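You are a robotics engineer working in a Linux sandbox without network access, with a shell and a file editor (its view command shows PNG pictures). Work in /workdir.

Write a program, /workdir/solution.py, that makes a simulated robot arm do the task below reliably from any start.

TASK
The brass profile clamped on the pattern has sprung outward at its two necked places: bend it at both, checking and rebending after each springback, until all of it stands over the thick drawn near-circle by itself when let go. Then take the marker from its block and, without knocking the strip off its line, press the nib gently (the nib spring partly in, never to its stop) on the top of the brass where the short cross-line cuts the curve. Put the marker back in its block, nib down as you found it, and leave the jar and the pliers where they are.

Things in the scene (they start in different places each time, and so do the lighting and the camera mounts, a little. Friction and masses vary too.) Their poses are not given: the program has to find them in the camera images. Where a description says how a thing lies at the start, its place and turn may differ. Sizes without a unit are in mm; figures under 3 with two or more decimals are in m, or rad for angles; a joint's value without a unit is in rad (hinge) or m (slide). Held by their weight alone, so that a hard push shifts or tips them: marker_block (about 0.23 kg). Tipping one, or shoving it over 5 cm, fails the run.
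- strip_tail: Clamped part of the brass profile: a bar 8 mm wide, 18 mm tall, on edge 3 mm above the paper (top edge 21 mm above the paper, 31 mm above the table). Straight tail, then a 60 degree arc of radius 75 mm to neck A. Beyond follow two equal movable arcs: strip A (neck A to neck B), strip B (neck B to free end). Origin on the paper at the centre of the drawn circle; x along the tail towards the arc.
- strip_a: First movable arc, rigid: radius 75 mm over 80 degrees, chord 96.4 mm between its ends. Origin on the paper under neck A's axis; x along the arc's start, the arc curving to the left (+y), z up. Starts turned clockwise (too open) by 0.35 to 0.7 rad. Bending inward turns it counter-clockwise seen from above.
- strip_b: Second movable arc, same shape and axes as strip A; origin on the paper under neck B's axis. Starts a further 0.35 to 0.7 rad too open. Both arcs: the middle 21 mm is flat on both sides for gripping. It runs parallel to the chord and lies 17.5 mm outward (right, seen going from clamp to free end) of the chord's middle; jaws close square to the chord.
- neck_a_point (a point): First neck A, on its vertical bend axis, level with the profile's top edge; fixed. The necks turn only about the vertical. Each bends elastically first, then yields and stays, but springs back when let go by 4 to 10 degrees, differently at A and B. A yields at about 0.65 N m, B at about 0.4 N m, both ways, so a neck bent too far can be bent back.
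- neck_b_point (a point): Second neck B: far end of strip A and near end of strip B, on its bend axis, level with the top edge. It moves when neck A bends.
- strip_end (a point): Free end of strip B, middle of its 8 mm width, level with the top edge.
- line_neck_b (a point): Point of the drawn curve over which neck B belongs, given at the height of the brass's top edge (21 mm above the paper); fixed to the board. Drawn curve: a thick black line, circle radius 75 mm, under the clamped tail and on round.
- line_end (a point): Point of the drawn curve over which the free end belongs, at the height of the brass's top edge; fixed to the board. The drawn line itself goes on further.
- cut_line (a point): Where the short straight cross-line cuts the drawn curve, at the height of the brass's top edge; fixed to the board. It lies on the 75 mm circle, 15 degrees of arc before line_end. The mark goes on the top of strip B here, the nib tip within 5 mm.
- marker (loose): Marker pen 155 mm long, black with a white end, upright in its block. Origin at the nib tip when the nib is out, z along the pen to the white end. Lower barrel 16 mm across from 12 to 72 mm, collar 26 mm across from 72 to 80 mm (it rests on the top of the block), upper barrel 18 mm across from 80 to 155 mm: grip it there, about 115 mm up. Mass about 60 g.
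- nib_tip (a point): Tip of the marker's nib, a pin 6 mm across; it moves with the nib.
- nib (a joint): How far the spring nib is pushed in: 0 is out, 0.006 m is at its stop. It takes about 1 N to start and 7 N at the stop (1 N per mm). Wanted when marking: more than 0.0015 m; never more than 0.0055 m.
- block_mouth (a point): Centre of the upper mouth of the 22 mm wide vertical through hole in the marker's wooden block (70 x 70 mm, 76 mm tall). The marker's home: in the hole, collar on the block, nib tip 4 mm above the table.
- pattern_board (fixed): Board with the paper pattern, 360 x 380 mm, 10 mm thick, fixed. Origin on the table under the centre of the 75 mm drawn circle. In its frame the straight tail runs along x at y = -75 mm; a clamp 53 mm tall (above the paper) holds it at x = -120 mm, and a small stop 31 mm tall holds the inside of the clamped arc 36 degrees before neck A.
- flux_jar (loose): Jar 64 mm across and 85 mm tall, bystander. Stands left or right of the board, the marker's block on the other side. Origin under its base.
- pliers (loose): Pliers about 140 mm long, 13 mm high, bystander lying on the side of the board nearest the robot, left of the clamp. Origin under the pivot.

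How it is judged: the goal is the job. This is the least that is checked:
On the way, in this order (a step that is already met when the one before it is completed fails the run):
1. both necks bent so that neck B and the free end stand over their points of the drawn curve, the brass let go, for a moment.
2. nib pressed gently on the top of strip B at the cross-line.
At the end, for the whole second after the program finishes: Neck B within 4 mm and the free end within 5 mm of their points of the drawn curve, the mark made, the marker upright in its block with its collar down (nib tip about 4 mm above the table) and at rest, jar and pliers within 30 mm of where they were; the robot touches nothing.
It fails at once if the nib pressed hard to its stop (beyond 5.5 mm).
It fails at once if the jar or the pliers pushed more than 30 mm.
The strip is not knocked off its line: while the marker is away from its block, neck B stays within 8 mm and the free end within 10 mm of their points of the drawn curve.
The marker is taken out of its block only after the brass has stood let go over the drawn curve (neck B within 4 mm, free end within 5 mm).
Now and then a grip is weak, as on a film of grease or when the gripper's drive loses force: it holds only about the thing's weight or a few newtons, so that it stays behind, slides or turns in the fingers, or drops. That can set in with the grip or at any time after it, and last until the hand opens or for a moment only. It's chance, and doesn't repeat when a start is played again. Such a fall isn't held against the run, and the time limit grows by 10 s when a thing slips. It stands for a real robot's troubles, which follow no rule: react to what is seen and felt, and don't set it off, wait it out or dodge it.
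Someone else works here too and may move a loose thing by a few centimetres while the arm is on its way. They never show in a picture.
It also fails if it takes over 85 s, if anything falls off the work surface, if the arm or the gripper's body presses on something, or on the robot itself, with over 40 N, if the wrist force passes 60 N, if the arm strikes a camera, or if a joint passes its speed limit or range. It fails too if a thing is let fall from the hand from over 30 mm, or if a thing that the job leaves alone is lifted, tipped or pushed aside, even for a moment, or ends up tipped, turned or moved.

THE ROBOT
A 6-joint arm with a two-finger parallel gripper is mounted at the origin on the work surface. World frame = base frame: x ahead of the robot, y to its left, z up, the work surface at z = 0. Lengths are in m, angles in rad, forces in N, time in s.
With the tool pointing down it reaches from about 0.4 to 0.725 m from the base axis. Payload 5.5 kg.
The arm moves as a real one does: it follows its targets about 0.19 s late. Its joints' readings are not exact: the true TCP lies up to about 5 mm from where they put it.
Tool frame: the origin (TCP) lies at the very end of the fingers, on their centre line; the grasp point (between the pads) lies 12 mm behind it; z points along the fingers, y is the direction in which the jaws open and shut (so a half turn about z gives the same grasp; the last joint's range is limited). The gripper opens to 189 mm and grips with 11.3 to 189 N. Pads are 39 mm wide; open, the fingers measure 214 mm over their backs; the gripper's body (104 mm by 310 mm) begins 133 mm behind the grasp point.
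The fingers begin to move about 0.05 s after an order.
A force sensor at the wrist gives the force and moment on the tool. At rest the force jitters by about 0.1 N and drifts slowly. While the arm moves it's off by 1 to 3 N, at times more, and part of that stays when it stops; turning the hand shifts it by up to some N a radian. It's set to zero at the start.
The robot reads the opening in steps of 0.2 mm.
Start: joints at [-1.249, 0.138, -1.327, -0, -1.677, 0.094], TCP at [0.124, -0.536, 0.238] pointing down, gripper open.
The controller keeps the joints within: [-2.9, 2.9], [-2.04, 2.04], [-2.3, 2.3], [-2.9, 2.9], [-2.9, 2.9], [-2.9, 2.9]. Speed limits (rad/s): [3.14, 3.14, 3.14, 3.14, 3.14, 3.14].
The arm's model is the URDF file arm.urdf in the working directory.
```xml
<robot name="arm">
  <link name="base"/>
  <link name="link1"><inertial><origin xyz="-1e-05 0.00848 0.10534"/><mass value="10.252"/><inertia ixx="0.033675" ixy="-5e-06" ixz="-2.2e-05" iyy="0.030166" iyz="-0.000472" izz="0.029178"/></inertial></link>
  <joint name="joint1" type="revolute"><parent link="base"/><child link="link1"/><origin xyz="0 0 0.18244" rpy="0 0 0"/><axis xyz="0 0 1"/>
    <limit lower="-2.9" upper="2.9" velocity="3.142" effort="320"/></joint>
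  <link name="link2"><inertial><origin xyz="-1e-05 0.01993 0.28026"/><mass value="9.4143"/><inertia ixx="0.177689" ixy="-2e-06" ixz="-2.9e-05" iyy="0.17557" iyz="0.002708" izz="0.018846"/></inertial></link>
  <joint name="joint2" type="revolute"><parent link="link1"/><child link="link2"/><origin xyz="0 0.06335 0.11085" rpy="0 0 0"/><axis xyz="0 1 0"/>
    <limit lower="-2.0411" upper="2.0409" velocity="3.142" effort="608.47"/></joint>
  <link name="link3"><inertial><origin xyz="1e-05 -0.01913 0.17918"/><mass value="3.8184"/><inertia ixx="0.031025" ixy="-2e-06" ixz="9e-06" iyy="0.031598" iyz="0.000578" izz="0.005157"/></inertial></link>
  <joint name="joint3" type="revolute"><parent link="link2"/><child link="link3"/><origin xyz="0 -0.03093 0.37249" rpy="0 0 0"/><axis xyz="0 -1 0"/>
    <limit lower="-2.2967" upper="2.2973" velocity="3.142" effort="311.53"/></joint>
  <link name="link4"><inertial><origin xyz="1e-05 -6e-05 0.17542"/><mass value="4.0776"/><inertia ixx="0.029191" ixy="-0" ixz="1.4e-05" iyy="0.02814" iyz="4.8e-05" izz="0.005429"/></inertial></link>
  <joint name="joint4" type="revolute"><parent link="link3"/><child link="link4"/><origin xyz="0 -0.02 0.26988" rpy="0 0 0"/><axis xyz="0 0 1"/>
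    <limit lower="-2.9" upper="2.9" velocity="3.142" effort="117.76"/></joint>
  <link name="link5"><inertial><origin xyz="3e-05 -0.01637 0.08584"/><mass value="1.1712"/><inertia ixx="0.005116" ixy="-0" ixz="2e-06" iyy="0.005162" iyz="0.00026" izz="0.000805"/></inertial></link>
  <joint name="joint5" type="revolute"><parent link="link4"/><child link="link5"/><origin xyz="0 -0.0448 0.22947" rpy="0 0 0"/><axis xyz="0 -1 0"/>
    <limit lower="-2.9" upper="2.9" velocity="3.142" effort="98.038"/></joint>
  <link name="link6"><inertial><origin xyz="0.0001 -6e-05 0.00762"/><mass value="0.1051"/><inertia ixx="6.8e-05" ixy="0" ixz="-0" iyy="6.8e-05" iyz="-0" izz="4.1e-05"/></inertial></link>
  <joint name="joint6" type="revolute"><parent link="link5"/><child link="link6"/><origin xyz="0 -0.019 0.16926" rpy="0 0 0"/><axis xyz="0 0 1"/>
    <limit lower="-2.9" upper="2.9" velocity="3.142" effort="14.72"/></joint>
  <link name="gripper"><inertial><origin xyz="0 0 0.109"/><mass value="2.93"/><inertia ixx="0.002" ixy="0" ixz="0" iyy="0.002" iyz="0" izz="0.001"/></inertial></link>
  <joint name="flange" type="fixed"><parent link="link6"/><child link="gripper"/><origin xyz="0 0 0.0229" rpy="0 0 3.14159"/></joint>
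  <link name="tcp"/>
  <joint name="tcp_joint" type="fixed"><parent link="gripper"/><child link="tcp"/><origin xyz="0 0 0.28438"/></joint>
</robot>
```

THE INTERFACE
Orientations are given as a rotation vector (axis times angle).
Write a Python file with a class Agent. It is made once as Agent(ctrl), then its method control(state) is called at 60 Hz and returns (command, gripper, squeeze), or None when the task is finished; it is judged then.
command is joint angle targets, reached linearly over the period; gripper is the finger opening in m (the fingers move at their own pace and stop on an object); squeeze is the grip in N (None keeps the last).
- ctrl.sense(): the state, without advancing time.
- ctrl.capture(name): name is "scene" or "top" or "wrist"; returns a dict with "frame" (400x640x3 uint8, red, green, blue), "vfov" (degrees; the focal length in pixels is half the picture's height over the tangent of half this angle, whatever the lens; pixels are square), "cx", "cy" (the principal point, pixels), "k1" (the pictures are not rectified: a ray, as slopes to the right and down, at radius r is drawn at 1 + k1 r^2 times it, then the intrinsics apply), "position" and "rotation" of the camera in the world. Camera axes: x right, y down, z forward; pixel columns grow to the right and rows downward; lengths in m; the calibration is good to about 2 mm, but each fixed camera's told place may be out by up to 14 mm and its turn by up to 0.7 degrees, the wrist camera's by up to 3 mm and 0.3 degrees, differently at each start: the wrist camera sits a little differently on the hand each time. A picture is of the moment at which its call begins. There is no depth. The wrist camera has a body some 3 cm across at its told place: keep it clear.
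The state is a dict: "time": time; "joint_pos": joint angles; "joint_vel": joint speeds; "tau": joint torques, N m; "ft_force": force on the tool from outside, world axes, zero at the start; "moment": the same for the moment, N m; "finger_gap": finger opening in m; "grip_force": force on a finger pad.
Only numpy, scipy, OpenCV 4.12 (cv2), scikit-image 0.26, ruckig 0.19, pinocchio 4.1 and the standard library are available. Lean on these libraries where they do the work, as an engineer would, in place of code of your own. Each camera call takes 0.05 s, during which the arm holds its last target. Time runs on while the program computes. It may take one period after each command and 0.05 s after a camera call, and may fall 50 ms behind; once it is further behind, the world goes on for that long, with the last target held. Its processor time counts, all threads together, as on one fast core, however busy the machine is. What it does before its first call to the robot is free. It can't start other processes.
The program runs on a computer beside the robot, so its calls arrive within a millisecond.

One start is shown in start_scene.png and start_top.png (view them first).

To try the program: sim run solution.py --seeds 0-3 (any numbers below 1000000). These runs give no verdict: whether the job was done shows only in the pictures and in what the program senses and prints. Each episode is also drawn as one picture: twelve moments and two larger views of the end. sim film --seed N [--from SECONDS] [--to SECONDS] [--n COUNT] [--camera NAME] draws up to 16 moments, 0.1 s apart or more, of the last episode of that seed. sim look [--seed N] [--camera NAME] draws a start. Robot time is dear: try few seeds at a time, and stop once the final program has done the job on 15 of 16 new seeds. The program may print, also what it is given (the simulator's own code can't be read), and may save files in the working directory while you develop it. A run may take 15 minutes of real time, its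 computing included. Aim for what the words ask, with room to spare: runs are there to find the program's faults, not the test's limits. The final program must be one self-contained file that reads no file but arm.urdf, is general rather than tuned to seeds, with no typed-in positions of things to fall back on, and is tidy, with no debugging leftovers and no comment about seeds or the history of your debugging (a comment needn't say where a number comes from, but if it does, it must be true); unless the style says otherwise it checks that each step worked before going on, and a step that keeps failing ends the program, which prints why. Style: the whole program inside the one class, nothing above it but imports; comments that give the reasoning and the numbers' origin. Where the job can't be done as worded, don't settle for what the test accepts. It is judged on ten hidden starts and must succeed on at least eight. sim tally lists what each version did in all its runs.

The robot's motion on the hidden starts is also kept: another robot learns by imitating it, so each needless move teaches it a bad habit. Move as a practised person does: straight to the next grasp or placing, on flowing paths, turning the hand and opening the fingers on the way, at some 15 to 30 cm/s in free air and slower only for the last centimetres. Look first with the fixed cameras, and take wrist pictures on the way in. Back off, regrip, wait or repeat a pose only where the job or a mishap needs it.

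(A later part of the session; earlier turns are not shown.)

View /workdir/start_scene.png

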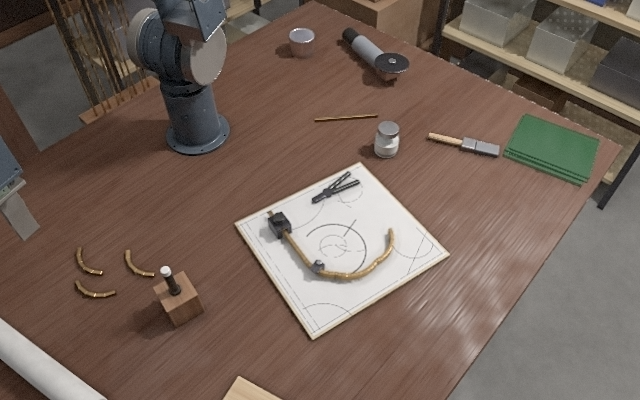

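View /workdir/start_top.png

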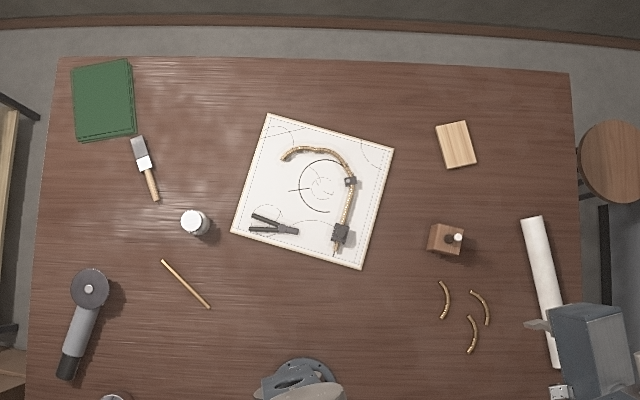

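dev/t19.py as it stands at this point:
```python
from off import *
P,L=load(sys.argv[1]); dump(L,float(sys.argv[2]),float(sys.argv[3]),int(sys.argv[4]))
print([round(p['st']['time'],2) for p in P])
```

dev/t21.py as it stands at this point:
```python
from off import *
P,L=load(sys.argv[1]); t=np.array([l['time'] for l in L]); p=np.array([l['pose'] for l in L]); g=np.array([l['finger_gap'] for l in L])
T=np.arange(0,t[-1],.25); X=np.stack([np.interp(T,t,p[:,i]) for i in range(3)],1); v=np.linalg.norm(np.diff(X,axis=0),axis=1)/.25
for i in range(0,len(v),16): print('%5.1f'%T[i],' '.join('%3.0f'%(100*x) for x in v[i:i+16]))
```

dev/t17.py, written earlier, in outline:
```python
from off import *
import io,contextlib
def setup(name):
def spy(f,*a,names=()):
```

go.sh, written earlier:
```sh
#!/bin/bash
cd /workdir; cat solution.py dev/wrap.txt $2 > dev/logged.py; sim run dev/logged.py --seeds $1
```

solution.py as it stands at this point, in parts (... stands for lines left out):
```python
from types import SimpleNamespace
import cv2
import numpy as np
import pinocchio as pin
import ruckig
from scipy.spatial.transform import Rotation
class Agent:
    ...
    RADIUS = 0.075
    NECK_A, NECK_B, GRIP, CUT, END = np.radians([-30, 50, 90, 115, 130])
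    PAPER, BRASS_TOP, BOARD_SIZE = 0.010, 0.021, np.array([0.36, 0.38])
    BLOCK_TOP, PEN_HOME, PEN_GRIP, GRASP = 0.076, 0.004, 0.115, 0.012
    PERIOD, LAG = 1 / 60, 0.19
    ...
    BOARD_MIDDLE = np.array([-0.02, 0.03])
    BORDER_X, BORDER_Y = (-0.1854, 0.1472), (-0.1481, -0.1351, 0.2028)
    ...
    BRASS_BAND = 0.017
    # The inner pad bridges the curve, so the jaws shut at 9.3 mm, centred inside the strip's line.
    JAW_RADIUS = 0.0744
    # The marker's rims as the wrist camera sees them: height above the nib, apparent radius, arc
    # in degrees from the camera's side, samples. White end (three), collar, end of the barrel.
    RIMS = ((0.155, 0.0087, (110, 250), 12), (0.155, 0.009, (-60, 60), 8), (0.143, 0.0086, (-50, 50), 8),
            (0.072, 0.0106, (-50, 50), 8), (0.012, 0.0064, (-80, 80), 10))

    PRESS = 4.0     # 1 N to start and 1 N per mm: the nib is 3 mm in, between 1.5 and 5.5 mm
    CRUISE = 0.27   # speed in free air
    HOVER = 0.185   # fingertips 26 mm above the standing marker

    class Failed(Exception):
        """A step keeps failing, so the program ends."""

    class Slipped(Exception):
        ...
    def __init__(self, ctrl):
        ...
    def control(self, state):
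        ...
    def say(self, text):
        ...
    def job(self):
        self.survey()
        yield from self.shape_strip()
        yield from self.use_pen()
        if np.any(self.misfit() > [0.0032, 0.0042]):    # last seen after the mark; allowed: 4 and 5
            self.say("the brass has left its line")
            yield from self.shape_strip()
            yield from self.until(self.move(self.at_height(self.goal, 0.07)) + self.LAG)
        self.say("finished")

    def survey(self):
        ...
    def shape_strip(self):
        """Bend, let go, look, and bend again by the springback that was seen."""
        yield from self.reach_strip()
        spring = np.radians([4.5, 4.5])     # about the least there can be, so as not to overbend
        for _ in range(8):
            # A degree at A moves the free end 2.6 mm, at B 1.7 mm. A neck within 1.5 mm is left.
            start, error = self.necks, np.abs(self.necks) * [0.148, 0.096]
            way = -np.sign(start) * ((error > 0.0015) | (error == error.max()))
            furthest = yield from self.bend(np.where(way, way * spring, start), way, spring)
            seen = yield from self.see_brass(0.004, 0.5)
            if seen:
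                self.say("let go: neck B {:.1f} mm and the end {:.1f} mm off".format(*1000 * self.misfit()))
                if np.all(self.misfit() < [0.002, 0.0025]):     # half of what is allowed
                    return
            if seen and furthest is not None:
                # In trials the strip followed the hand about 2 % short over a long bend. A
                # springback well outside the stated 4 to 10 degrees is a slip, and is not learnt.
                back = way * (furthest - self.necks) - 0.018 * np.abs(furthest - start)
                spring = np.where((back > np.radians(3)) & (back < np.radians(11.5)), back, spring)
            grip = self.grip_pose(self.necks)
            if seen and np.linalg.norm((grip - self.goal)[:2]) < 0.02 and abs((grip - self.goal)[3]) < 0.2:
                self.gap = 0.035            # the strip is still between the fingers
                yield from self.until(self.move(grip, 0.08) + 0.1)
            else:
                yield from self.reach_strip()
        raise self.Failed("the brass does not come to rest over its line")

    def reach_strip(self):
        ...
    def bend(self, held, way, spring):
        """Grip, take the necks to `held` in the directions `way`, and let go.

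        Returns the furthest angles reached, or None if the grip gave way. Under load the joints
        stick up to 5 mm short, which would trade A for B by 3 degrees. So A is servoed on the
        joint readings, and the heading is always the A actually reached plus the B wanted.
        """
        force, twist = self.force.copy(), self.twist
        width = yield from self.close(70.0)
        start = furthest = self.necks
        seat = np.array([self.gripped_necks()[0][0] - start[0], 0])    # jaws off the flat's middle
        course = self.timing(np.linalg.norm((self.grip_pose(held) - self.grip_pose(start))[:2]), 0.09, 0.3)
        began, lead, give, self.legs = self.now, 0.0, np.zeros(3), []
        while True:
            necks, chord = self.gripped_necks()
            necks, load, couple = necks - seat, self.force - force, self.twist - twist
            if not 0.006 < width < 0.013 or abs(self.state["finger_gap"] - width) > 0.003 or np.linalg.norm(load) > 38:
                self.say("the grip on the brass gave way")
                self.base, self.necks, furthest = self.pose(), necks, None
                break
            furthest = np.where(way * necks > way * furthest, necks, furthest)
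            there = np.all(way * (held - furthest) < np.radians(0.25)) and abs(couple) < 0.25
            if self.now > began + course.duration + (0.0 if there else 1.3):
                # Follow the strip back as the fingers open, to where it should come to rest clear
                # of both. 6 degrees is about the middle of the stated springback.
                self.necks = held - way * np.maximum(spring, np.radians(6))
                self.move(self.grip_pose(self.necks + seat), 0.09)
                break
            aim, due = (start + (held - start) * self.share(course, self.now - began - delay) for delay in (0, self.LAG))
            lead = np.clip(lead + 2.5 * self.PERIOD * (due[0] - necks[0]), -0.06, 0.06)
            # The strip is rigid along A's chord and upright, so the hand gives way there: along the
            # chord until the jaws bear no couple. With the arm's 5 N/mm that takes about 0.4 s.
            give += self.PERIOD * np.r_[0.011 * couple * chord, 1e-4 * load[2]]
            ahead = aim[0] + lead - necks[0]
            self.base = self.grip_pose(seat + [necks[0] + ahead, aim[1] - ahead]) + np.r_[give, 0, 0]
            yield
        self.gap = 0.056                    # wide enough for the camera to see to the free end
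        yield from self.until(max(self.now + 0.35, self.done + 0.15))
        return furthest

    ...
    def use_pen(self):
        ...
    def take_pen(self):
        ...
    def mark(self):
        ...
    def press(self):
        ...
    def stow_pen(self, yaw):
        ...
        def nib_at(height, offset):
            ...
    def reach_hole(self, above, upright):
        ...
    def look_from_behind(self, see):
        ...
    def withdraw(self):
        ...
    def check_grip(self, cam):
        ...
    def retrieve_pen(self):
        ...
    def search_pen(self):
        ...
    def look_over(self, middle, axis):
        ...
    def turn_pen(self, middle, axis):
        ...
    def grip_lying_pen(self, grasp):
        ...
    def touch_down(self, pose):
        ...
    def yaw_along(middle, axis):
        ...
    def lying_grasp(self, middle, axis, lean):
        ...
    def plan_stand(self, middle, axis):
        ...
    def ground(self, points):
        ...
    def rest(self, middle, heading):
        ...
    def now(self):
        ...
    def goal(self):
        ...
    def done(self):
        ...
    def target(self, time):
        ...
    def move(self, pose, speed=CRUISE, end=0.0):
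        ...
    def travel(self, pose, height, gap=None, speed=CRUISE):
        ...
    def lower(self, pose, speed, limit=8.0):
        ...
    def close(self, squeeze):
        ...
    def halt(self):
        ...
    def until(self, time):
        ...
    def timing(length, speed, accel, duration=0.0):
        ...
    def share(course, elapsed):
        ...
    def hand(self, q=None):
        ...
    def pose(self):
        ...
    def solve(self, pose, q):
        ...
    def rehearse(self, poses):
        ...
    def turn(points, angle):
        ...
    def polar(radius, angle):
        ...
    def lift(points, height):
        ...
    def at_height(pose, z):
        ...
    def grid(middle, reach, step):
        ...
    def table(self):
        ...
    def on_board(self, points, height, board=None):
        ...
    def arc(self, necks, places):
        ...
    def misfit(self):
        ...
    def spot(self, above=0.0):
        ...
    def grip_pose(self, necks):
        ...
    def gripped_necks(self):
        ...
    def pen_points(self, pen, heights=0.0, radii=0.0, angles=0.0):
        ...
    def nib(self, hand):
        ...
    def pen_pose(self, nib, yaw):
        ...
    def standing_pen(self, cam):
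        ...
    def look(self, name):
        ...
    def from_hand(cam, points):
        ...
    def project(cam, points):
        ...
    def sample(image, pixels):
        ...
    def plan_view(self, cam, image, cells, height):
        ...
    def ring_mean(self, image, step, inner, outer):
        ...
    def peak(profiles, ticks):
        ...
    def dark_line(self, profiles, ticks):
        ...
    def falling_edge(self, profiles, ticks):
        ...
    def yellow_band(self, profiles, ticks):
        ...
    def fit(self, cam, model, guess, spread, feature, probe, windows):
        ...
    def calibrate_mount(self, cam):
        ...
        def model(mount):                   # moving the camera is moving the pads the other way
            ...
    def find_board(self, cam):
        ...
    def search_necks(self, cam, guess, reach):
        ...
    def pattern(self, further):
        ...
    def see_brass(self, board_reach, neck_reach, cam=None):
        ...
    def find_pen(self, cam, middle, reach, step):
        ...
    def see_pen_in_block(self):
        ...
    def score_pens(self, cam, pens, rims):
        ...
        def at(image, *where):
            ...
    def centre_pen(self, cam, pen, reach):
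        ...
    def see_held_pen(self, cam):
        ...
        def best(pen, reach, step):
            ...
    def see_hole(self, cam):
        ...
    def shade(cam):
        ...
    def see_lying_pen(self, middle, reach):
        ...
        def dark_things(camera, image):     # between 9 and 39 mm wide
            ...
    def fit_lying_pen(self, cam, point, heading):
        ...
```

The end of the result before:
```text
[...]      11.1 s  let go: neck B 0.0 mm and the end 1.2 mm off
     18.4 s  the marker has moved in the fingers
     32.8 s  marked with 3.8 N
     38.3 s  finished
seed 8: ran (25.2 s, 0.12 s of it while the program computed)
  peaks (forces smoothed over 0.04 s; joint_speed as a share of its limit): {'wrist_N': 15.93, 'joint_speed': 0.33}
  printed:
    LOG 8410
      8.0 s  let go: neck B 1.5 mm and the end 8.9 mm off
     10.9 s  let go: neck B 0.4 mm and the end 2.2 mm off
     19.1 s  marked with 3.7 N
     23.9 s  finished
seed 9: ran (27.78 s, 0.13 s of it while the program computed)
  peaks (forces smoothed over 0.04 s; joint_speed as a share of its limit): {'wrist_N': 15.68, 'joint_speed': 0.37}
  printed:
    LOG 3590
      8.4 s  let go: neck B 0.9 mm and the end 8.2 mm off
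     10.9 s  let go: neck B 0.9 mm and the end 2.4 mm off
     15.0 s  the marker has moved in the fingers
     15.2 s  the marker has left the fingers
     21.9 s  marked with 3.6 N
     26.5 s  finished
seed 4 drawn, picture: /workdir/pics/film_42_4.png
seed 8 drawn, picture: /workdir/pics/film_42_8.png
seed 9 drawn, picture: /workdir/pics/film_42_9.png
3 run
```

```bash
cd /workdir && python dev/t19.py 7305 17 26.5 15; python dev/t21.py 8410; python dev/t19.py 8410 20 24 12; python dev/t19.py 3590 14.3 17.5 6; sim tally | tail -2
```

View /workdir/pics/film_42_4.png

```text
17.00 [ 481.9 -297.1  209.1] 22.1 [ 6.6 49.3 -2.7] [ 0.7 -0.4 -0.3] [-0.04  0.01  0.01] 17.3 40
17.25 [ 491.8 -230.6  209.1] 22.1 [ 6.5 49.6 -2.7] [ 1.  -0.9 -0.3] [-0.02  0.01  0.01] 17.3 40
17.50 [ 501.6 -163.9  209. ] 22.1 [ 6.6 49.7 -2.7] [0.6 0.3 0.1] [-0.02  0.01  0.01] 17.5 40
17.75 [511.4 -97.2 209. ] 22.1 [ 6.7 49.8 -2.6] [ 1.9 -0.3  0. ] [-0.03  0.01  0.01] 17.5 40
18.00 [519.2 -30.7 208.3] 22.1 [ 8.8 50.  -2. ] [1.8 0.4 0.1] [-0.02 -0.08  0.01] 17.5 40
18.25 [527.6  35.5 206.5] 22.1 [10.2 49.6 -0.1] [ 0.5 -0.7 -1.7] [-0.03 -0.    0.01] 17.5 40
18.55 [539.  102.6 206.6] 22.1 [ 3.8 16.5 -0. ] [ 0.3  2.4 -0.6] [ 0.31 -0.02  0.01] 17.5 40
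18.80 [542.2 118.4 206.6] 22.1 [ 0.6  0.8 -0.1] [ 0.6  0.2 -0.7] [ 0.01 -0.01  0.01] 17.5 40
19.10 [542.6 119.1 207.1] 22.1 [0.2 0.  7.6] [ 0.8 -0.2 -1.4] [-0.04  0.02  0.  ] 17.5 40
19.40 [542.8 119.4 224.1] 22.1 [-0.3 -1.7  6.3] [0.3 0.1 0.3] [-0.02  0.01  0.  ] 17.5 40
19.65 [542.8 113.6 229.9] 22.2 [ -4.9 -26.9   0.6] [ 0.5  2.  -2.4] [0.21 0.05 0.02] 17.5 40
19.90 [536.9  70.3 232.3] 22.1 [ -8.6 -47.6  -1.8] [ 1.4  0.4 -0.4] [0.08 0.   0.  ] 17.5 40
20.15 [526.6   6.  232.4] 22.1 [ -8.3 -50.   -1.9] [1.1 0.7 0.2] [-0.01  0.01  0.  ] 17.5 40
20.40 [516.4 -60.6 232.4] 22.1 [ -8.1 -50.2  -1.9] [ 1.5 -0.2 -0.6] [-0.03 -0.01  0.01] 17.5 40
20.65 [ 503.8 -126.8  231.3] 22.1 [ -5.5 -50.8  -0.8] [-0.   0.1  0.1] [-0.05  0.01  0.01] 17.5 40
20.90 [ 493.3 -192.9  230. ] 22.1 [ -5.  -51.4   0.5] [ 0.2 -0.6 -0.7] [-0.02  0.01  0.01] 17.5 40
21.15 [ 485.  -259.8  230. ] 22.1 [ -6.8 -51.2   0.4] [0.4 0.1 0.3] [-0.03 -0.02 -0.  ] 17.5 40
21.45 [ 473.2 -338.6  230.1] 22.1 [ -5.4 -41.8   0.3] [ 0.7 -2.4 -0.3] [-0.36  0.04  0.  ] 17.5 40
21.70 [ 466.1 -383.2  230. ] 22.1 [ -2.6 -13.3  -0.2] [ 0.1 -2.5 -0.7] [-0.28  0.03  0.01] 17.5 40
22.00 [ 463.8 -395.4  229.8] 22.1 [-0.3 -1.1 -0.4] [ 0.7 -0.  -0.4] [-0.03  0.01  0.01] 17.5 40
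22.25 [ 464.5 -396.6  228.9] 22.1 [ -1.4   0.5 -13.5] [1.4 0.2 1.8] [-0.04 -0.07  0.  ] 17.5 40
22.50 [ 463.6 -396.1  214.3] 22.1 [-0.6  0.1 -1.5] [ 0.7  0.2 -1.4] [-0.01  0.01  0.  ] 17.5 40
22.75 [ 463.1 -396.   212.8] 22.1 [-0.1  0.  -0.2] [ 0.3  0.1 -0.5] [-0.   -0.    0.01] 17.5 40
23.00 [ 462.9 -396.2  211.5] 22.1 [ 0.1  0.2 -2.7] [ 0.6  0.1 -0.4] [-0.01 -0.    0.  ] 17.5 40
23.25 [ 462.9 -396.1  207.8] 22.1 [ 0.1  0.1 -2.9] [ 0.5  0.1 -0.3] [-0.01  0.   -0.  ] 17.5 40
23.50 [ 462.9 -396.1  203.8] 22.1 [ 0.1  0.1 -3. ] [ 0.5  0.1 -0.4] [-0.01  0.01 -0.  ] 17.5 40
23.75 [ 462.9 -396.1  199.8] 22.1 [ 0.1  0.1 -3. ] [ 0.5  0.  -0.4] [-0.01  0.01  0.  ] 17.5 40
24.00 [ 462.9 -396.1  195.8] 22.1 [ 0.1  0.1 -3. ] [ 0.5 -0.  -0.5] [-0.    0.01 -0.01] 17.5 40
24.25 [ 462.9 -396.1  191.8] 22.1 [ 0.1  0.2 -3. ] [ 0.7 -0.1 -0.7] [-0.01 -0.    0.  ] 17.5 40
24.50 [ 462.9 -396.1  187.9] 22.1 [ 0.1  0.1 -1.2] [ 0.7  0.1 -0.9] [ 0.   -0.01  0.01] 17.5 40
24.75 [ 462.9 -396.1  186.7] 22.1 [ 0.1  0.1 -4.2] [ 0.7  0.  -0.2] [-0.01  0.    0.01] 17.8 20
25.00 [ 463.  -396.3  174.5] 22.1 [ -0.1   0.3 -20. ] [ 0.2 -0.5  0.6] [-0.    0.01  0.01] 17.8 20
25.25 [ 463.1 -396.3  149. ] 22.1 [ -0.2   0.3 -13.1] [ 0.5  0.4 -1.9] [-0.01  0.01  0.  ] 17.8 20
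25.50 [ 463.1 -396.3  138.2] 22.1 [-0.2  0.3 -2.5] [ 0.4 -0.3 -1. ] [ 0.    0.01 -0.  ] 17.8 20
25.80 [ 463.  -396.2  136.2] 22.1 [ 0.3  0.3 -0.4] [0.5 0.1 0.1] [-0.   -0.    0.01] 81.9 0
26.05 [ 463.8 -396.8  133.3] 22.2 [  0.5   0.1 -13.2] [ 0.9 -0.1  1.6] [-0.04 -0.02 -0.  ] 90.0 0
26.35 [ 463.9 -396.9  111.1] 22.2 [ 0.3  0.2 -5.9] [ 0.2  0.4 -1.2] [-0.01  0.    0.01] 90.0 0
[0.0, 0.2, 3.93, 8.1, 10.97, 13.33, 13.88, 14.77, 15.48, 16.1, 18.37, 18.8, 19.28, 21.38, 21.83, 25.7, 26.18, 26.9, 27.52, 29.78, 30.13, 33.17, 35.3, 35.75, 38.15]
  0.0   0   1  12  24  27  27  27  27  27  27  27  27  28  35  20  15
  4.0   9   9   2   0   0   4   8  10  10   9   7   3   1   1   4   3
  8.0   1   0   0   0   2   5   2   1   0   3   4   2   2  16  26  29
 12.0  26  29  25   9   4  15  11   2   0   0   4  17  15  12  25  27
 16.0  27  20   8  11   8   3   2   1   1   1   1   0   0   2  15  15
 20.0  22  26  27  23  11   1   1  10  11  11   4   0   1  15  13
20.00 [451.   69.8 199.4] 26.9 [ 1.3 37.9  4.4] [ 1.1 -1.3  1.2] [-0.27  0.03 -0.01] 17.3 40
20.20 [453.3 112.1 203.9] 27.0 [ 1.5 49.5 -0.1] [ 0.7 -0.9 -0.8] [-0.12  0.04 -0.  ] 17.3 40
20.40 [455.5 164.  204.4] 27.0 [ 2.  51.5 -0.7] [ 0.8 -0.7 -0. ] [-0.03  0.03 -0.01] 17.3 40
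20.60 [458.  217.5 204.6] 27.0 [ 2.  51.9 -0.8] [ 1.8 -0.2 -0.4] [-0.05  0.03 -0.  ] 17.3 40
20.80 [461.9 284.6 204.7] 27.0 [ 0.9 43.  -0.9] [ 0.7  0.5 -1.3] [ 0.02  0.02 -0.  ] 17.3 40
21.05 [463.4 324.4 204.6] 27.0 [-1.  20.6 -0.1] [ 0.5  2.5 -0.9] [ 0.2  -0.03 -0.  ] 17.3 40
21.25 [462.5 343.4 204.8] 27.0 [-0.3  2.2 -0.2] [ 0.8  1.1 -0.6] [ 0.09  0.02 -0.02] 17.3 40
21.50 [462.2 345.2 204.7] 27.0 [-0.7 -1.  -0.5] [ 0.6  0.3 -1.1] [-0.04  0.05 -0.01] 17.5 20
21.70 [462.2 345.2 204.4] 27.0 [ -0.8  -1.4 -14.1] [0.3 0.  2.9] [-0.08  0.07 -0.01] 17.5 20
21.90 [462.  345.  187.9] 27.0 [ -0.5  -1.1 -21.6] [ 0.2  0.6 -0.1] [-0.05  0.02 -0.  ] 17.5 20
22.10 [461.4 344.4 164.5] 27.0 [  0.1  -0.6 -22.1] [ 0.1  0.1 -1. ] [-0.04  0.03 -0.01] 17.5 20
22.30 [461.6 344.6 142.3] 27.0 [ -0.2  -0.8 -23.8] [ 0.7 -0.  -0.5] [-0.06  0.03 -0.02] 17.5 20
22.50 [461.5 344.5 119.5] 27.1 [ -0.   -0.7 -12. ] [ 1.2  0.8 -2.4] [-0.05  0.03 -0.01] 17.5 20
22.70 [461.1 344.2 109.4] 27.1 [ 0.3 -0.4 -1.8] [ 0.9  0.2 -1.4] [-0.05  0.03 -0.  ] 17.5 20
22.90 [461.2 344.3 108. ] 27.1 [ 0.2 -0.5 -0.4] [1.  0.1 0.2] [-0.04  0.03  0.  ] 50.1 0
23.10 [461.2 344.3 107.8] 27.1 [ 0.2 -0.5  6.9] [0.8 0.3 0.2] [-0.05  0.03 -0.01] 69.6 0
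23.30 [458.5 341.5 113.2] 27.0 [ 2.9  2.3 32.9] [ 0.2 -0.2 -3.5] [-0.09  0.07 -0.01] 70.0 0
23.50 [460.3 342.9 145.9] 27.0 [ 1.1  1.  31.8] [1.8 0.7 0.9] [-0.02 -0.01 -0.  ] 70.0 0
23.70 [460.9 343.4 173.9] 27.0 [ 0.5  0.4 11. ] [0.5 0.7 2.1] [-0.03  0.   -0.01] 70.0 0
[0.0, 0.17, 3.5, 7.93, 10.8, 12.08, 12.77, 13.55, 14.27, 14.88, 16.28, 16.63, 19.53, 20.8, 21.25, 23.72]
14.33 [516.  292.9 107.5] 36.7 [-0.  -0.   0.2] [-0.1  0.3 -0.8] [-0.04  0.01 -0.01] 17.3 40
14.43 [516.  292.8 107.5] 36.7 [-0.1  0.   1.7] [-0.3  0.4 -0.3] [-0.01  0.05 -0.  ] 18.2 40
14.53 [516.  292.8 107.5] 36.7 [1.2 0.8 9. ] [-0.3  0.3 -0. ] [-0.05  0.02 -0.01] 18.4 40
14.63 [514.5 291.7 108.5] 36.7 [ 2.8  2.  22.2] [-1.  -0.3 -3.2] [-0.1   0.11 -0.  ] 18.4 40
14.73 [514.7 291.7 117.3] 36.7 [ 2.5  1.9 32.6] [-0.3  0.5 -2. ] [-0.03 -0.   -0.  ] 18.4 40
14.83 [515.4 292.3 131.6] 36.7 [ 1.8  1.4 38.3] [-0.3  0.  -0.8] [ 0.01 -0.    0.  ] 18.4 40
14.98 [516.2 292.8 158.4] 36.7 [ 1.   0.9 35.1] [0.6 0.9 1.5] [-0.05 -0.04 -0.01] 18.4 40
15.08 [516.4 292.9 174.6] 36.7 [ 0.9  0.7 18.9] [-0.7  1.2  1.3] [-0.04  0.    0.  ] 18.4 40
15.18 [516.7 293.2 185.1] 36.7 [0.5 0.5 8.4] [-0.3  0.4  2. ] [-0.03  0.    0.  ] 4.3 0
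15.28 [516.9 293.3 189.7] 36.7 [0.3 0.3 3.8] [0.1 0.1 0.4] [-0.02  0.02  0.01] 17.3 0
15.38 [517.  293.3 191.6] 36.7 [0.2 0.3 1.9] [-0.3  0.  -0.1] [-0.02  0.03  0.  ] 45.2 0
15.48 [517.1 293.4 192.5] 36.7 [0.2 0.2 1. ] [-0.3  0.1  0. ] [-0.03  0.03  0.01] 74.9 0
15.63 [517.2 293.4 193.1] 36.7 [0.  0.2 0.4] [-0.3  0.2 -0.1] [-0.04  0.02 -0.01] 89.4 0
15.73 [517.2 293.5 193.3] 36.7 [-0.7 -0.6  0.2] [-0.3  0.2 -0.3] [-0.04  0.02 -0.01] 90.0 0
15.88 [517.4 293.6 194.6] 36.7 [-1.5 -1.3 -1.3] [-0.3  0.2 -0.3] [-0.04  0.02 -0.01] 90.0 0
15.98 [517.7 293.5 195.7] 36.7 [-1.8 -1.2 -6.5] [-0.2  0.4  0. ] [-0.05  0.04 -0.  ] 90.0 0
16.08 [517.2 293.  195.1] 36.7 [ -1.3  -0.7 -16.5] [-1.1  0.3  2.2] [-0.1   0.1  -0.01] 90.0 0
16.18 [516.9 292.8 188. ] 36.7 [ -1.   -0.5 -24. ] [-0.8  0.6  1.3] [-0.04  0.02 -0.  ] 90.0 0
16.28 [516.7 292.6 176. ] 36.7 [ -0.8  -0.4 -27.1] [-0.3  0.5  0.6] [-0.05  0.02 -0.  ] 90.0 0
16.38 [516.5 292.5 162.3] 36.7 [ -0.6  -0.2 -28.4] [0.3 1.1 0.2] [-0.06  0.03 -0.01] 90.0 0
16.48 [516.6 292.6 148.6] 36.7 [ -0.7  -0.3 -28.9] [-0.8  0.2  0.2] [-0.06  0.06 -0.01] 90.0 0
16.58 [516.5 292.5 127.1] 36.7 [ -0.6  -0.3 -19.1] [ 0.1  1.  -0.8] [-0.03  0.03 -0.  ] 90.0 0
16.73 [516.1 292.2 116.7] 36.7 [-0.2  0.  -9.5] [-0.7  0.3 -1.5] [-0.06  0.04 -0.01] 90.0 0
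16.83 [516.  292.1 110.9] 36.7 [-0.1  0.1 -3.7] [-0.2  0.3 -1. ] [-0.05  0.03 -0.01] 90.0 0
16.93 [516.  292.2 108.6] 36.7 [-0.1  0.1 -1. ] [-0.2  0.  -0.7] [-0.04  0.02  0.  ] 90.0 0
17.03 [516.  292.2 108. ] 36.7 [-0.1  0.1 -0.3] [-0.4  0.4 -0.1] [-0.05  0.01 -0.01] 71.4 0
17.13 [516.1 292.2 107.9] 36.7 [-0.1  0.1 -0.2] [-0.4  0.2  0.1] [-0.06  0.   -0.02] 42.9 0
17.23 [516.1 292.2 107.8] 36.7 [-0.1  0.1 -0.2] [-0.7  0.6 -0.9] [ 0.03  0.07 -0.01] 17.3 40
17.38 [516.  292.2 107.8] 36.7 [-0.1  0.1 -0.1] [-0.5  0.3  0.1] [-0.04  0.02  0.01] 17.3 40
17.48 [516.1 292.2 107.8] 36.7 [-0.1  0.1  2.1] [-0.5  0.3  0.5] [-0.03  0.02  0.  ] 17.3 40
[0.0, 0.18, 3.8, 8.32, 10.8, 12.05, 12.6, 13.38, 14.27, 14.88, 15.55, 15.75, 16.58, 17.3, 17.92, 19.12, 19.47, 22.35, 23.42, 23.87, 26.32]
version 18, dev/logged.py: 3 runs, on seeds 4,8-9; peak wrist force 19 N, highest fall 3 mm, largest shift of a thing to be left alone 0 mm
The program as it stands hasn't run.
```

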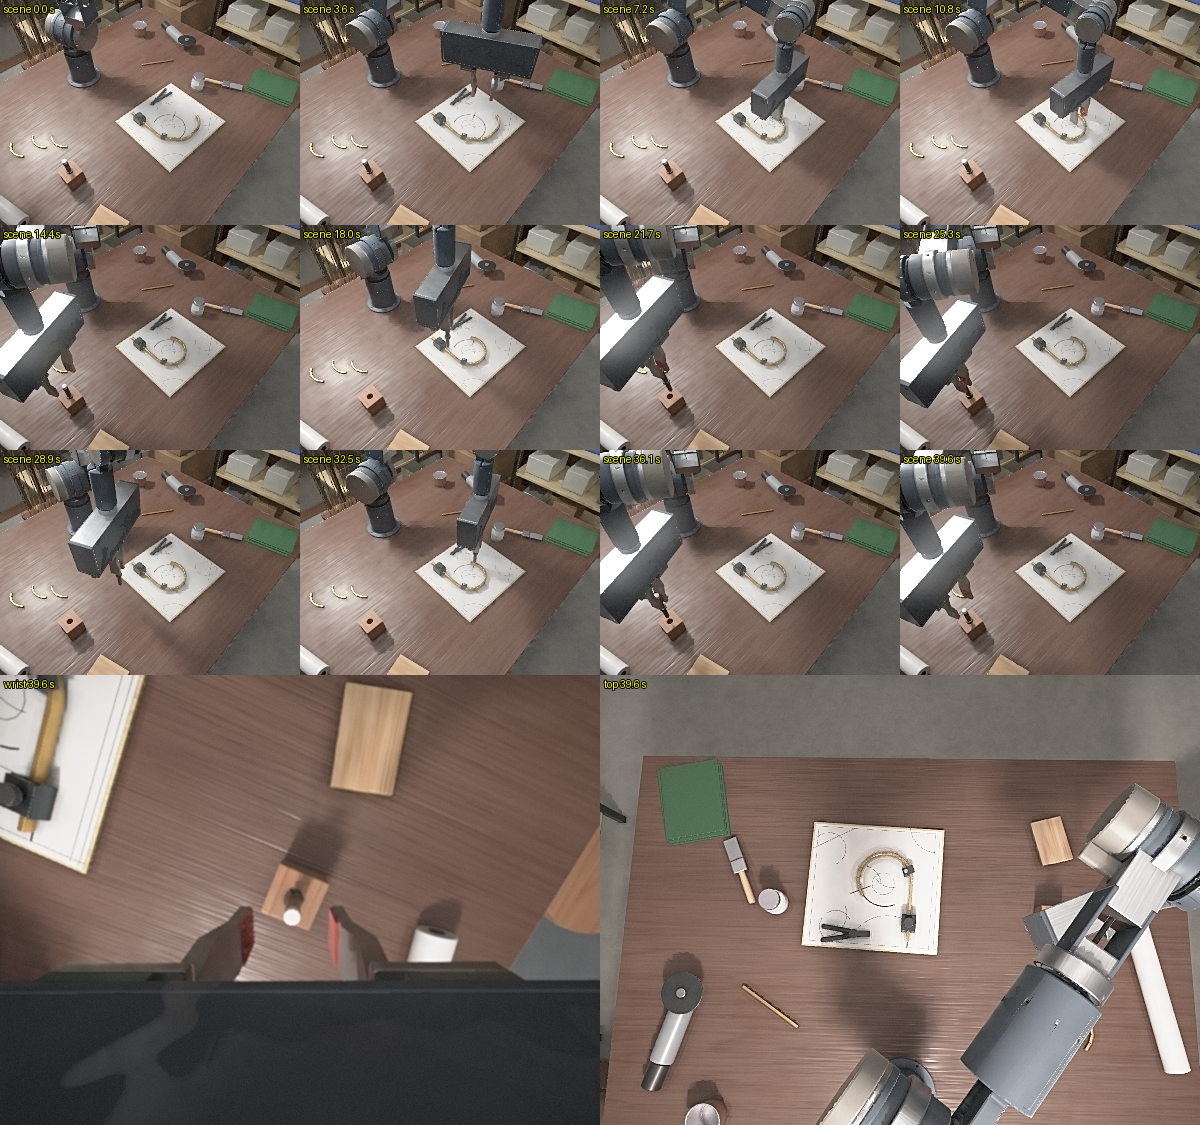

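```bash
cd /workdir && cat > dev/t33.py <<'E'
from t17 import *
R=[]
for n in ('2377','9040','1406','4547','0201','3590','7305','8410','5645','0758','2424','3100','8140'):
    P,L,c,A=setup(n); s=A.necks.copy(); out=[]
    for p in P[3:6]:
        if p['st']['finger_gap']>.06: break
        c.p=p; run(A.see_brass(.004,.5)); out.append(np.degrees(A.necks))
    last=A.misfit()*1000
    p=[p for p in P if .016<p['st']['finger_gap']<.019 and np.linalg.norm(A.hand(p['st']['joint_pos']).translation[:2]-A.spot()[:2])<.03]
    later=[]
    for q in p[-2:]: c.p=q; run(A.see_brass(.006,.15)); later.append((A.misfit()*1000).round(1))
    print(n,np.degrees(s).round(1),*[o.round(1) for o in out],'| accepted',last.round(1),'later',*later); R.append(np.r_[np.degrees(s),out[0]])
R=np.array(R); print(R.mean(0),R.std(0)); print(np.corrcoef(R.T).round(2))
e=R[:,2:]-R[:,2:].mean(0)
for x in e: A.necks=np.radians(x); print((A.misfit()*1000).round(1),end=' ')
E
python dev/t33.py
```

```text
2377 [-39.7 -32.9] [-1.4 -3.7] [ 0.4 -1.3] | accepted [0.6 1.6] later [0.3 1.2] [1. 1.]
9040 [-21.4 -27.5] [-0.8 -4.3] [-0.6 -0.5] | accepted [1.  2.2] later [0.9 2.1] [0.4 1.5]
1406 [-36.4 -38.6] [-36.4 -38.6] [-36.4 -38.6] [-36.4 -38.6] | accepted [ 60.2 155.9] later
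4547 [-22.  -29.2] [-0.9 -4. ] [ 0.  -0.4] | accepted [0.  0.6] later
0201 [-26.5 -37.2] [-0.8 -3.6] [-0.6 -0.6] | accepted [1.  2.5] later [0.9 2.5] [0.7 1.6]
3590 [-34.6 -38.4] [-34.6 -38.4] [-34.6 -38.4] | accepted [ 57.4 151.3] later
7305 [-32.4 -27.1] [-1.3 -3.8] [ 0.  -0.8] | accepted [0.  1.3] later [0.3 1.8] [0.3 0.3]
8410 [-38.  -27.1] [-0.9 -4.1] [-0.3 -1. ] | accepted [0.5 2.3] later [0.6 2.9] [0.4 1.9]
5645 [-30.4 -23. ] [-1.3 -3.2] [-0.1 -1.2] | accepted [0.1 2.2] later [0.5 2.3] [0.3 0.9]
0758 [-23.6 -37.6] [-1.3 -4.6] [ 1. -1.] | accepted [1.6 1.6] later [1.6 1.6] [2.  2.3]
2424 [-27.1 -25.2] [-0.8 -4. ] [-0.1 -0.3] | accepted [0.2 0.7] later [0.7 1.1] [0.1 0.1]
3100 [-21.7 -39.1] [-0.3 -4.5] [-0.1 -0.8] | accepted [0.2 1.7] later [0.2 1.4] [0.3 0.6]
8140 [-33.  -31.1] [-0.6 -3.8] [-0.5 -0.8] [-0.5 -0.3] | accepted [0.8 1.8] later [1.1 2.6] [0.6 1.7]
[-29.7495 -31.8433  -6.2527  -9.2834] [ 6.2146  5.5368 12.4749 12.4748]
[[ 1.   -0.02  0.4   0.38]
 [-0.02  1.    0.51  0.53]
 [ 0.4   0.51  1.    1.  ]
 [ 0.38  0.53  1.    1.  ]]
[ 8.2 20.3] [ 9.2 20.9] [ 50.1 125.1] [ 8.9 21. ] [ 9.1 21.7] [ 47.2 120.3] [ 8.3 20.3] [ 9.1 20.9] [ 8.4 21.3] [ 8.4 19.3] [ 9.1 21.1] [10.1 21.9] [ 9.6 22.2]
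```

```bash
cd /workdir && python - <<'E'
s=open('solution.py').read()
def rep(a,b):
    global s
    assert s.count(a)==1,(s.count(a),a); s=s.replace(a,b)
rep('''    PRESS = 4.0 ''','''    # Means over trial bends: the springback of necks A and B, and the share of the hand's travel
    # that the strip does not follow. Only a first guess: each bend measures the springback anew.
    SPRINGBACK, SHORTFALL = np.radians([4.8, 7.7]), 0.018
    PRESS = 4.0 ''')
rep('''        spring = np.radians([4.5, 4.5])     # about the least there can be, so as not to overbend
''','''        spring = self.SPRINGBACK
''')
rep('''            furthest = yield from self.bend(np.where(way, way * spring, start), way, spring)
''','''            over = spring + self.SHORTFALL * (np.abs(start) + spring)
            furthest = yield from self.bend(np.where(way, way * over, start), way, spring)
''')
rep('''                # In trials the strip followed the hand about 2 % short over a long bend. A
                # springback well outside the stated 4 to 10 degrees is a slip, and is not learnt.
                back = way * (furthest - self.necks) - 0.018 * np.abs(furthest - start)
''','''                # A springback well outside the stated 4 to 10 degrees is a slip, and is not learnt.
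                back = way * (furthest - self.necks) - self.SHORTFALL * np.abs(furthest - start)
''')
rep('''                # Follow the strip back as the fingers open, to where it should come to rest clear
                # of both. 6 degrees is about the middle of the stated springback.
                self.necks = held - way * np.maximum(spring, np.radians(6))
''','''                # Follow the strip back as the fingers open, so that it comes to rest clear of both.
                self.necks = held - way * spring
''')
rep('''        self.say("finished")''','''        self.say("finished: neck B {:.1f} mm and the end {:.1f} mm off".format(*1000 * self.misfit()))''')
open('solution.py','w').write(s)
E
cat > dev/h_over.txt <<'E'
    first=True
    def hook(s,r,st):
        if s.first: s.first=False; s.SPRINGBACK=np.radians({'2424':[8.,10.],'0758':[3.5,10.]}.get(s.ctrl.f.name[-8:-4],[4.8,7.7]))
        return r
E
dev/go.sh 11,12,15 dev/h_over.txt
```

```text
seed 11: ran (33.63 s, 0.12 s of it while the program computed)
  peaks (forces smoothed over 0.04 s; joint_speed as a share of its limit): {'wrist_N': 22.82, 'joint_speed': 0.43}
  printed:
    LOG 0758
      7.8 s  let go: neck B 3.5 mm and the end 3.6 mm off
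     10.1 s  let go: neck B 0.7 mm and the end 6.7 mm off
     12.8 s  let go: neck B 0.8 mm and the end 2.9 mm off
     15.5 s  let go: neck B 0.8 mm and the end 0.8 mm off
     19.7 s  the grip on the marker has lost its force
     27.0 s  marked with 3.6 N
     32.3 s  finished: neck B 1.2 mm and the end 1.4 mm off
seed 12: ran (26.35 s, 0.1 s of it while the program computed)
  peaks (forces smoothed over 0.04 s; joint_speed as a share of its limit): {'wrist_N': 24.45, 'joint_speed': 0.38}
  printed:
    LOG 2424
      8.2 s  let go: neck B 5.4 mm and the end 11.7 mm off
     11.1 s  let go: neck B 0.8 mm and the end 1.4 mm off
     20.1 s  marked with 3.7 N
     25.1 s  finished: neck B 1.0 mm and the end 1.8 mm off
seed 15: ran (28.26 s, 0.16 s of it while the program computed)
  peaks (forces smoothed over 0.04 s; joint_speed as a share of its limit): {'wrist_N': 16.07, 'joint_speed': 0.34}
  printed:
    LOG 9968
      8.0 s  let go: neck B 3.4 mm and the end 5.6 mm off
     10.4 s  let go: neck B 2.6 mm and the end 3.7 mm off
     12.6 s  let go: neck B 0.5 mm and the end 0.6 mm off
     21.9 s  marked with 3.6 N
     27.0 s  finished: neck B 1.1 mm and the end 1.7 mm off
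seed 11 drawn, picture: /workdir/pics/film_45_11.png
seed 12 drawn, picture: /workdir/pics/film_45_12.png
seed 15 drawn, picture: /workdir/pics/film_45_15.png
3 run
```

```bash
cd /workdir && cat > dev/t34.py <<'E'
from t17 import *
for n in sys.argv[1:]:
    P,L,c,A=setup(n); t0=P[2]['st']['time']; print(n,'start',np.degrees(A.necks).round(1))
    for p in P[3:]:
        if p['st']['finger_gap']>.06: break
        S=[l for l in L if t0<l['time']<p['st']['time'] and l['finger_gap']<.0105]; G=[]
        for l in S: A.state=l; G.append(np.r_[np.degrees(A.gripped_necks()[0]),l['ft_force'],l['moment'][2],l['time']])
        G=np.array(G); print('   grip',G[8,:2].round(1),'min',G[:,:2].min(0).round(1),'max',G[:,:2].max(0).round(1),'last',G[-4].round(1))
        t0=p['st']['time']; c.p=p; A.necks=np.zeros(2); run(A.see_brass(.004,.5)); print('  rest',np.degrees(A.necks).round(1))
E
python dev/t34.py 9968 0758 2424 8140 2377; python dev/t19.py 9968 6 12.6 6
```

```text
9968 start [-31.6 -23. ]
   grip [-31.9 -22.7] min [-31.9 -23. ] max [5.5 8.3] last [ 5.3  8.1  2.2  4.1  1.9 -0.1  7. ]
  rest [-2.  -0.3]
   grip [-1.9 -0.3] min [-2.1 -4.4] max [ 7.7 -0.2] last [  7.4  -3.3   7.6 -12.6  -4.6  -0.1   9.6]
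  rest [ 1.5 -0.2]
   grip [0.6 0.6] min [-6.7 -0.2] max [0.9 3.2] last [-6.4  1.6 -5.5  9.6  5.8  0.1 11.9]
  rest [ 0.3 -0.2]
0758 start [-23.6 -37.6]
   grip [-23.7 -37.4] min [-23.7 -37.6] max [ 4.2 10.7] last [ 4.2 10.6  2.6  7.8  3.8  0.   6.8]
  rest [-2.1  1.8]
   grip [-2.1  1.9] min [ -2.2 -11.3] max [6.2 2.1] last [  6.  -10.5  12.  -16.6  -7.8  -0.    9.4]
  rest [ 0.4 -4.4]
   grip [ 0.3 -4.4] min [-1.5 -4.5] max [0.4 6.6] last [ 0.3  6.6 -3.4 11.6 -2.   0.1 12.1]
  rest [ 0.5 -2.2]
   grip [ 0.4 -2.2] min [-1.7 -2.2] max [0.4 8.6] last [ 0.4  8.6 -3.6 12.6 -2.7  0.2 14.7]
  rest [ 0.5 -0.5]
2424 start [-27.1 -25.2]
   grip [-27.5 -24.7] min [-27.6 -25.1] max [ 8.6 10.6] last [ 8.6 10.5  2.4  8.2  4.3  0.   7.1]
  rest [3.2 2.5]
   grip [3.2 2.6] min [-5.2 -7.3] max [3.6 2.6] last [ -5.2  -7.2  -4.9 -11.5   2.9  -0.2  10.2]
  rest [0.5 0.1]
8140 start [-33.  -31.1]
   grip [-33.4 -30.8] min [-33.4 -31.1] max [4.9 4.3] last [ 4.9  4.3 -1.   6.3  5.  -0.1  7.7]
  rest [-0.6 -3.7]
   grip [-1.2 -3.2] min [-2.3 -3.4] max [-1.1  7.2] last [-1.5  7.2 -7.3  5.  -1.3 -0.1 10.1]
  rest [-0.5 -0.8]
   grip [-0.3 -1. ] min [-0.6 -1. ] max [-0.2  7.7] last [-0.3  7.6 -7.1  5.   3.7 -0.1 12.2]
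  rest [-0.5 -0.3]
2377 start [-39.7 -32.9]
   grip [-40.  -32.5] min [-40.1 -32.9] max [4.7 4.5] last [ 4.6  4.3 -0.4  7.8  3.8  0.   7.5]
  rest [-1.4 -3.8]
   grip [-1.4 -3.7] min [-2.  -3.7] max [6.  7.3] last [ 6.   7.1 -1.   8.9 -2.9  0.1 10.2]
  rest [ 0.4 -1.3]
6.01 [625.3  50.6  14.2] -49.2 [-20.6   2.3   2.6] [4.  0.3 4.5] [-0.51 -1.37 -0.07] 9.5 68
6.11 [615.   50.5  14.3] -43.2 [-19.9   0.2   2.6] [2.5 0.1 5. ] [-0.3  -0.99 -0.27] 9.5 68
6.21 [604.8  49.4  14.3] -37.0 [-19.   -1.7   2.6] [2.3 0.3 5.2] [-0.27 -0.88 -0.31] 9.5 68
6.31 [595.   47.6  14.4] -30.9 [-17.7  -3.8   2.6] [ 1.7 -4.4  5.3] [-1.54 -0.62 -0.5 ] 9.5 68
6.41 [585.   45.5  14.2] -24.9 [-14.4  -6.2   2.8] [  0.4 -12.6   3.9] [-3.87 -0.19 -0.86] 9.5 69
6.51 [576.7  42.1  14.2] -19.0 [-9.8 -6.7  2.8] [  0.5 -11.4   3.4] [-3.64 -0.35 -0.86] 9.5 69
6.61 [570.7  38.4  14.4] -13.8 [-5.2 -5.6  2.7] [ 0.8 -7.4  4.1] [-2.56 -0.5  -0.71] 9.5 68
6.71 [567.1  35.2  14.5] -9.9 [-2.  -4.   2.7] [ 1.5 -3.9  4.4] [-1.22 -0.66 -0.53] 9.5 68
6.81 [565.4  33.   14.6] -7.5 [-0.3 -2.6  2.6] [1.7 0.4 4. ] [ 0.01 -0.81 -0.32] 9.5 68
6.91 [564.8  31.6  14.8] -6.0 [ 0.4 -1.6  2.4] [2.4 2.9 3.9] [ 0.72 -0.86 -0.2 ] 9.5 68
7.01 [564.7  30.9  15.5] -5.3 [ 0.7 -0.9  1.8] [2.1 3.8 2.5] [ 1.11 -0.8  -0.14] 9.5 68
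7.11 [564.9  30.5  16.1] -5.1 [ 0.6 -0.5  1.2] [2.8 4.2 1.3] [ 1.3  -0.9  -0.03] 10.7 3
7.21 [565.   30.2  16.4] -5.0 [1.9 0.9 0.8] [0.1 0.1 0.5] [ 0.06 -0.06  0.01] 32.6 0
7.31 [565.   30.1  16.4] -5.6 [4.9 3.3 0.6] [-0.4 -0.   0.1] [-0.01  0.01  0.01] 52.6 0
7.41 [564.7  30.1  15.5] -7.5 [8.4 5.8 1.2] [-1.4 -0.2 -1. ] [-0.06  0.15  0.02] 55.7 0
7.51 [566.8  31.1  14.8] -10.1 [9.4 7.3 1.8] [-0.4 -0.  -0.1] [-0.06  0.03  0.  ] 55.9 0
7.61 [570.4  33.2  14.6] -12.9 [8.1 6.9 1.8] [-0.4 -0.1  0.4] [-0.02 -0.    0.  ] 56.1 0
7.71 [573.4  35.3  14.4] -15.4 [5.5 5.2 1.9] [ 0.  -0.1  0.2] [ 0.02 -0.03 -0.01] 56.1 0
7.81 [575.   36.6  14.5] -16.9 [3.8 3.8 1.9] [-0.3 -0.3 -0. ] [-0.02  0.01 -0.01] 56.1 0
7.96 [577.2  38.5  15.5] -17.6 [1.7 1.9 0.9] [-0.3 -0.  -0.2] [-0.01 -0.01  0.  ] 56.1 0
8.06 [578.   39.4  15.9] -17.7 [1.1 1.  0.6] [-0.2  0.3  0.5] [-0.04  0.01 -0.01] 52.6 0
8.16 [578.5  39.9  16.1] -17.8 [ 2.4 -0.   1.4] [-0.6  0.1  0.5] [-0.    0.04  0.01] 37.6 0
8.26 [579.5  40.1  16.7] -18.5 [ 3.3 -0.7  1.9] [-0.5 -0.1  0.1] [-0.05  0.04  0.01] 35.3 0
8.36 [581.2  40.4  17.7] -19.5 [ 2.  -1.1  1.2] [-0.5  0.1  0.1] [-0.02 -0.01 -0.  ] 35.1 0
8.46 [582.4  40.6  18.4] -20.3 [ 0.8 -1.3  0.5] [-0.2 -0.1  0.5] [-0.02 -0.02 -0.  ] 34.9 0
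8.56 [582.9  40.6  18.7] -20.6 [ 0.3 -1.4  0.2] [-0.2  0.1  0.2] [-0.04  0.01 -0.03] 28.5 0
8.66 [583.   40.6  18.7] -20.8 [ 0.2 -1.4  0.1] [ 0.  -2.  -0.1] [-0.76 -0.02 -0.05] 9.3 69
8.76 [583.2  40.5  18.8] -20.8 [-0.3 -1.2  0. ] [0.1 0.8 0.2] [ 0.25 -0.1   0.1 ] 9.3 68
8.86 [583.2  40.3  18.8] -20.8 [-1.3 -0.7  0. ] [0.3 3.6 0.3] [ 1.11 -0.23  0.23] 9.3 69
8.96 [583.2  40.3  18.8] -20.8 [-4.3  0.1  0. ] [0.7 4.4 0.6] [ 1.32 -0.27  0.26] 9.3 69
9.06 [583.5  40.3  19.5] -20.8 [-9.1  1.  -0.6] [ 2.8  2.5 -0.6] [ 0.81 -0.39  0.18] 9.3 68
9.16 [580.7  40.   20.3] -20.9 [-11.9   0.9  -1.5] [ 4.8 12.3 -1.6] [ 3.88 -1.34  0.8 ] 9.3 70
9.26 [577.   40.   20.7] -20.7 [-12.3   0.4  -1.9] [ 7.6 13.5 -2. ] [ 4.13 -2.19  0.99] 9.5 71
9.36 [572.8  39.6  20.9] -19.3 [-10.4   0.3  -2.1] [ 9.   8.8 -3.1] [ 2.72 -2.65  0.89] 9.3 71
9.46 [569.1  39.   20.9] -17.5 [-8.4  0.6 -2.1] [ 8.6  1.9 -4.3] [ 0.64 -2.71  0.6 ] 9.3 70
9.56 [565.9  38.4  20.7] -15.8 [-6.4  0.7 -1.9] [ 8.2 -7.9 -4.6] [-2.24 -2.55  0.15] 9.3 70
9.66 [563.7  37.6  20.5] -14.2 [-4.5  1.2 -1.8] [  7.7 -13.   -5.1] [-3.87 -2.45 -0.15] 9.3 69
9.76 [562.2  37.4  20.4] -13.0 [-0.9  1.3 -1.7] [-0.8  1.8  0.4] [0.28 0.08 0.03] 23.5 0
9.86 [561.6  37.2  20.1] -12.7 [ 6.2  1.3 -1.3] [ 0.4 -0.4  1.1] [-0.09 -0.08  0.  ] 48.9 0
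9.96 [561.4  37.2  18.3] -13.6 [13.5  1.1  0.5] [-2.7 -0.1 -1. ] [-0.06  0.35  0.  ] 55.1 0
10.06 [567.2  38.1  17.6] -15.5 [10.8  0.1  1.3] [ 0.9  0.3 -0.1] [-0.03 -0.02  0.  ] 55.9 0
10.16 [572.8  38.6  17.7] -17.1 [ 5.2 -0.3  1.1] [ 0.2 -0.6 -0. ] [-0.01 -0.1  -0.01] 56.1 0
10.26 [575.6  38.5  18.2] -18.0 [ 2.4 -0.3  0.7] [ 0.1 -0.1  0.5] [-0.03 -0.04 -0.  ] 56.1 0
10.41 [577.4  38.2  18.6] -18.5 [0.6 0.  0.2] [-0.3 -0.1 -0.1] [-0.03  0.01  0.01] 56.1 0
10.51 [577.8  38.   18.8] -18.5 [-0.9 -0.1  0.1] [-0.2  0.   0.4] [-0.02 -0.02  0.  ] 42.7 0
10.61 [577.8  37.8  18.8] -18.5 [-2.3 -0.3  0.1] [-0.6  0.2  0. ] [-0.03  0.03  0.  ] 35.9 0
10.71 [577.8  37.6  18.8] -17.9 [-2.4 -0.1  0.1] [-0.2 -0.1  0. ] [-0.03  0.01  0.01] 35.1 0
10.81 [578.2  37.6  19.6] -17.6 [-2.8 -0.  -0.7] [-0.2  0.1  0.1] [-0.02  0.03  0.  ] 34.9 0
10.91 [578.2  37.5  20.3] -17.4 [-2.9  0.  -1.4] [-0.2  0.2  0.3] [-0.04  0.01 -0.01] 16.5 0
11.01 [577.   36.7  19.7] -17.5 [ 0.5  1.2 -0.8] [-1.5 -7.8 -0.1] [-2.46  0.3  -0.39] 9.3 65
11.11 [576.9  36.7  19.8] -17.5 [ 0.8  0.7 -0.9] [-0.8 -6.9  0.5] [-2.2   0.16 -0.35] 9.3 65
11.21 [576.9  36.7  19.8] -17.8 [ 2.7  0.1 -0.9] [-0.3 -2.8  1.4] [-0.93 -0.   -0.15] 9.3 66
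11.31 [576.6  36.7  19. ] -18.0 [ 6.5 -0.9 -0. ] [-1.5  1.3  2.8] [ 0.26 -0.08  0.05] 9.3 66
11.41 [578.6  36.6  18.5] -18.1 [ 9.  -0.8  0.5] [-1.8  2.1  4.6] [ 0.5   0.24 -0.01] 9.3 66
11.51 [582.   36.4  18.5] -18.4 [9.  0.1 0.5] [-4.2  3.2  5.7] [ 0.94  1.03 -0.09] 9.3 66
11.61 [585.7  36.6  18.4] -19.5 [7.2 0.8 0.7] [-5.5  5.1  5.9] [ 1.32  1.59 -0.14] 9.3 66
11.71 [588.5  37.3  18.4] -21.2 [5.6 0.7 0.8] [-6.7  6.8  5.9] [ 1.87  1.78 -0.08] 9.3 66
11.81 [590.6  37.9  18.4] -22.7 [4.2 0.4 0.8] [-6.1  8.6  5.9] [2.48 1.66 0.04] 9.3 66
11.91 [592.2  38.3  18.5] -23.9 [2.7 0.1 0.7] [-5.8 10.2  5.9] [2.92 1.45 0.13] 9.3 66
12.01 [593.   38.3  18.4] -24.6 [-0.7  0.2  0.8] [ 0.2  1.4 -0.2] [ 0.19 -0.1   0.01] 27.7 0
12.11 [593.1  38.3  18.4] -24.7 [-6.7  0.3  0.6] [-0.6  0.3 -0.6] [ 0.02  0.02 -0.02] 51.0 0
12.21 [591.9  38.1  20.1] -23.5 [-10.    0.6  -1.1] [ 0.4 -1.7  1.6] [-0.18 -0.05 -0.01] 55.5 0
12.31 [587.2  38.2  20. ] -21.9 [-6.   0.5 -1.1] [-1.2 -0.4  0.6] [-0.04  0.07  0.01] 55.9 0
12.41 [583.8  38.7  19.5] -20.8 [-2.6  0.1 -0.6] [-0.4 -0.4  0.5] [-0.04  0.08  0.  ] 56.1 0
12.56 [581.8  39.3  19.1] -20.2 [-0.6 -0.5 -0.2] [-0.2  0.   0.4] [-0.01  0.04 -0.01] 56.1 0
[0.0, 0.21, 3.66, 7.88, 10.28, 12.46, 14.34, 14.89, 15.79, 16.68, 17.29, 19.02, 19.38, 22.26, 23.86, 24.31, 26.79]
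```

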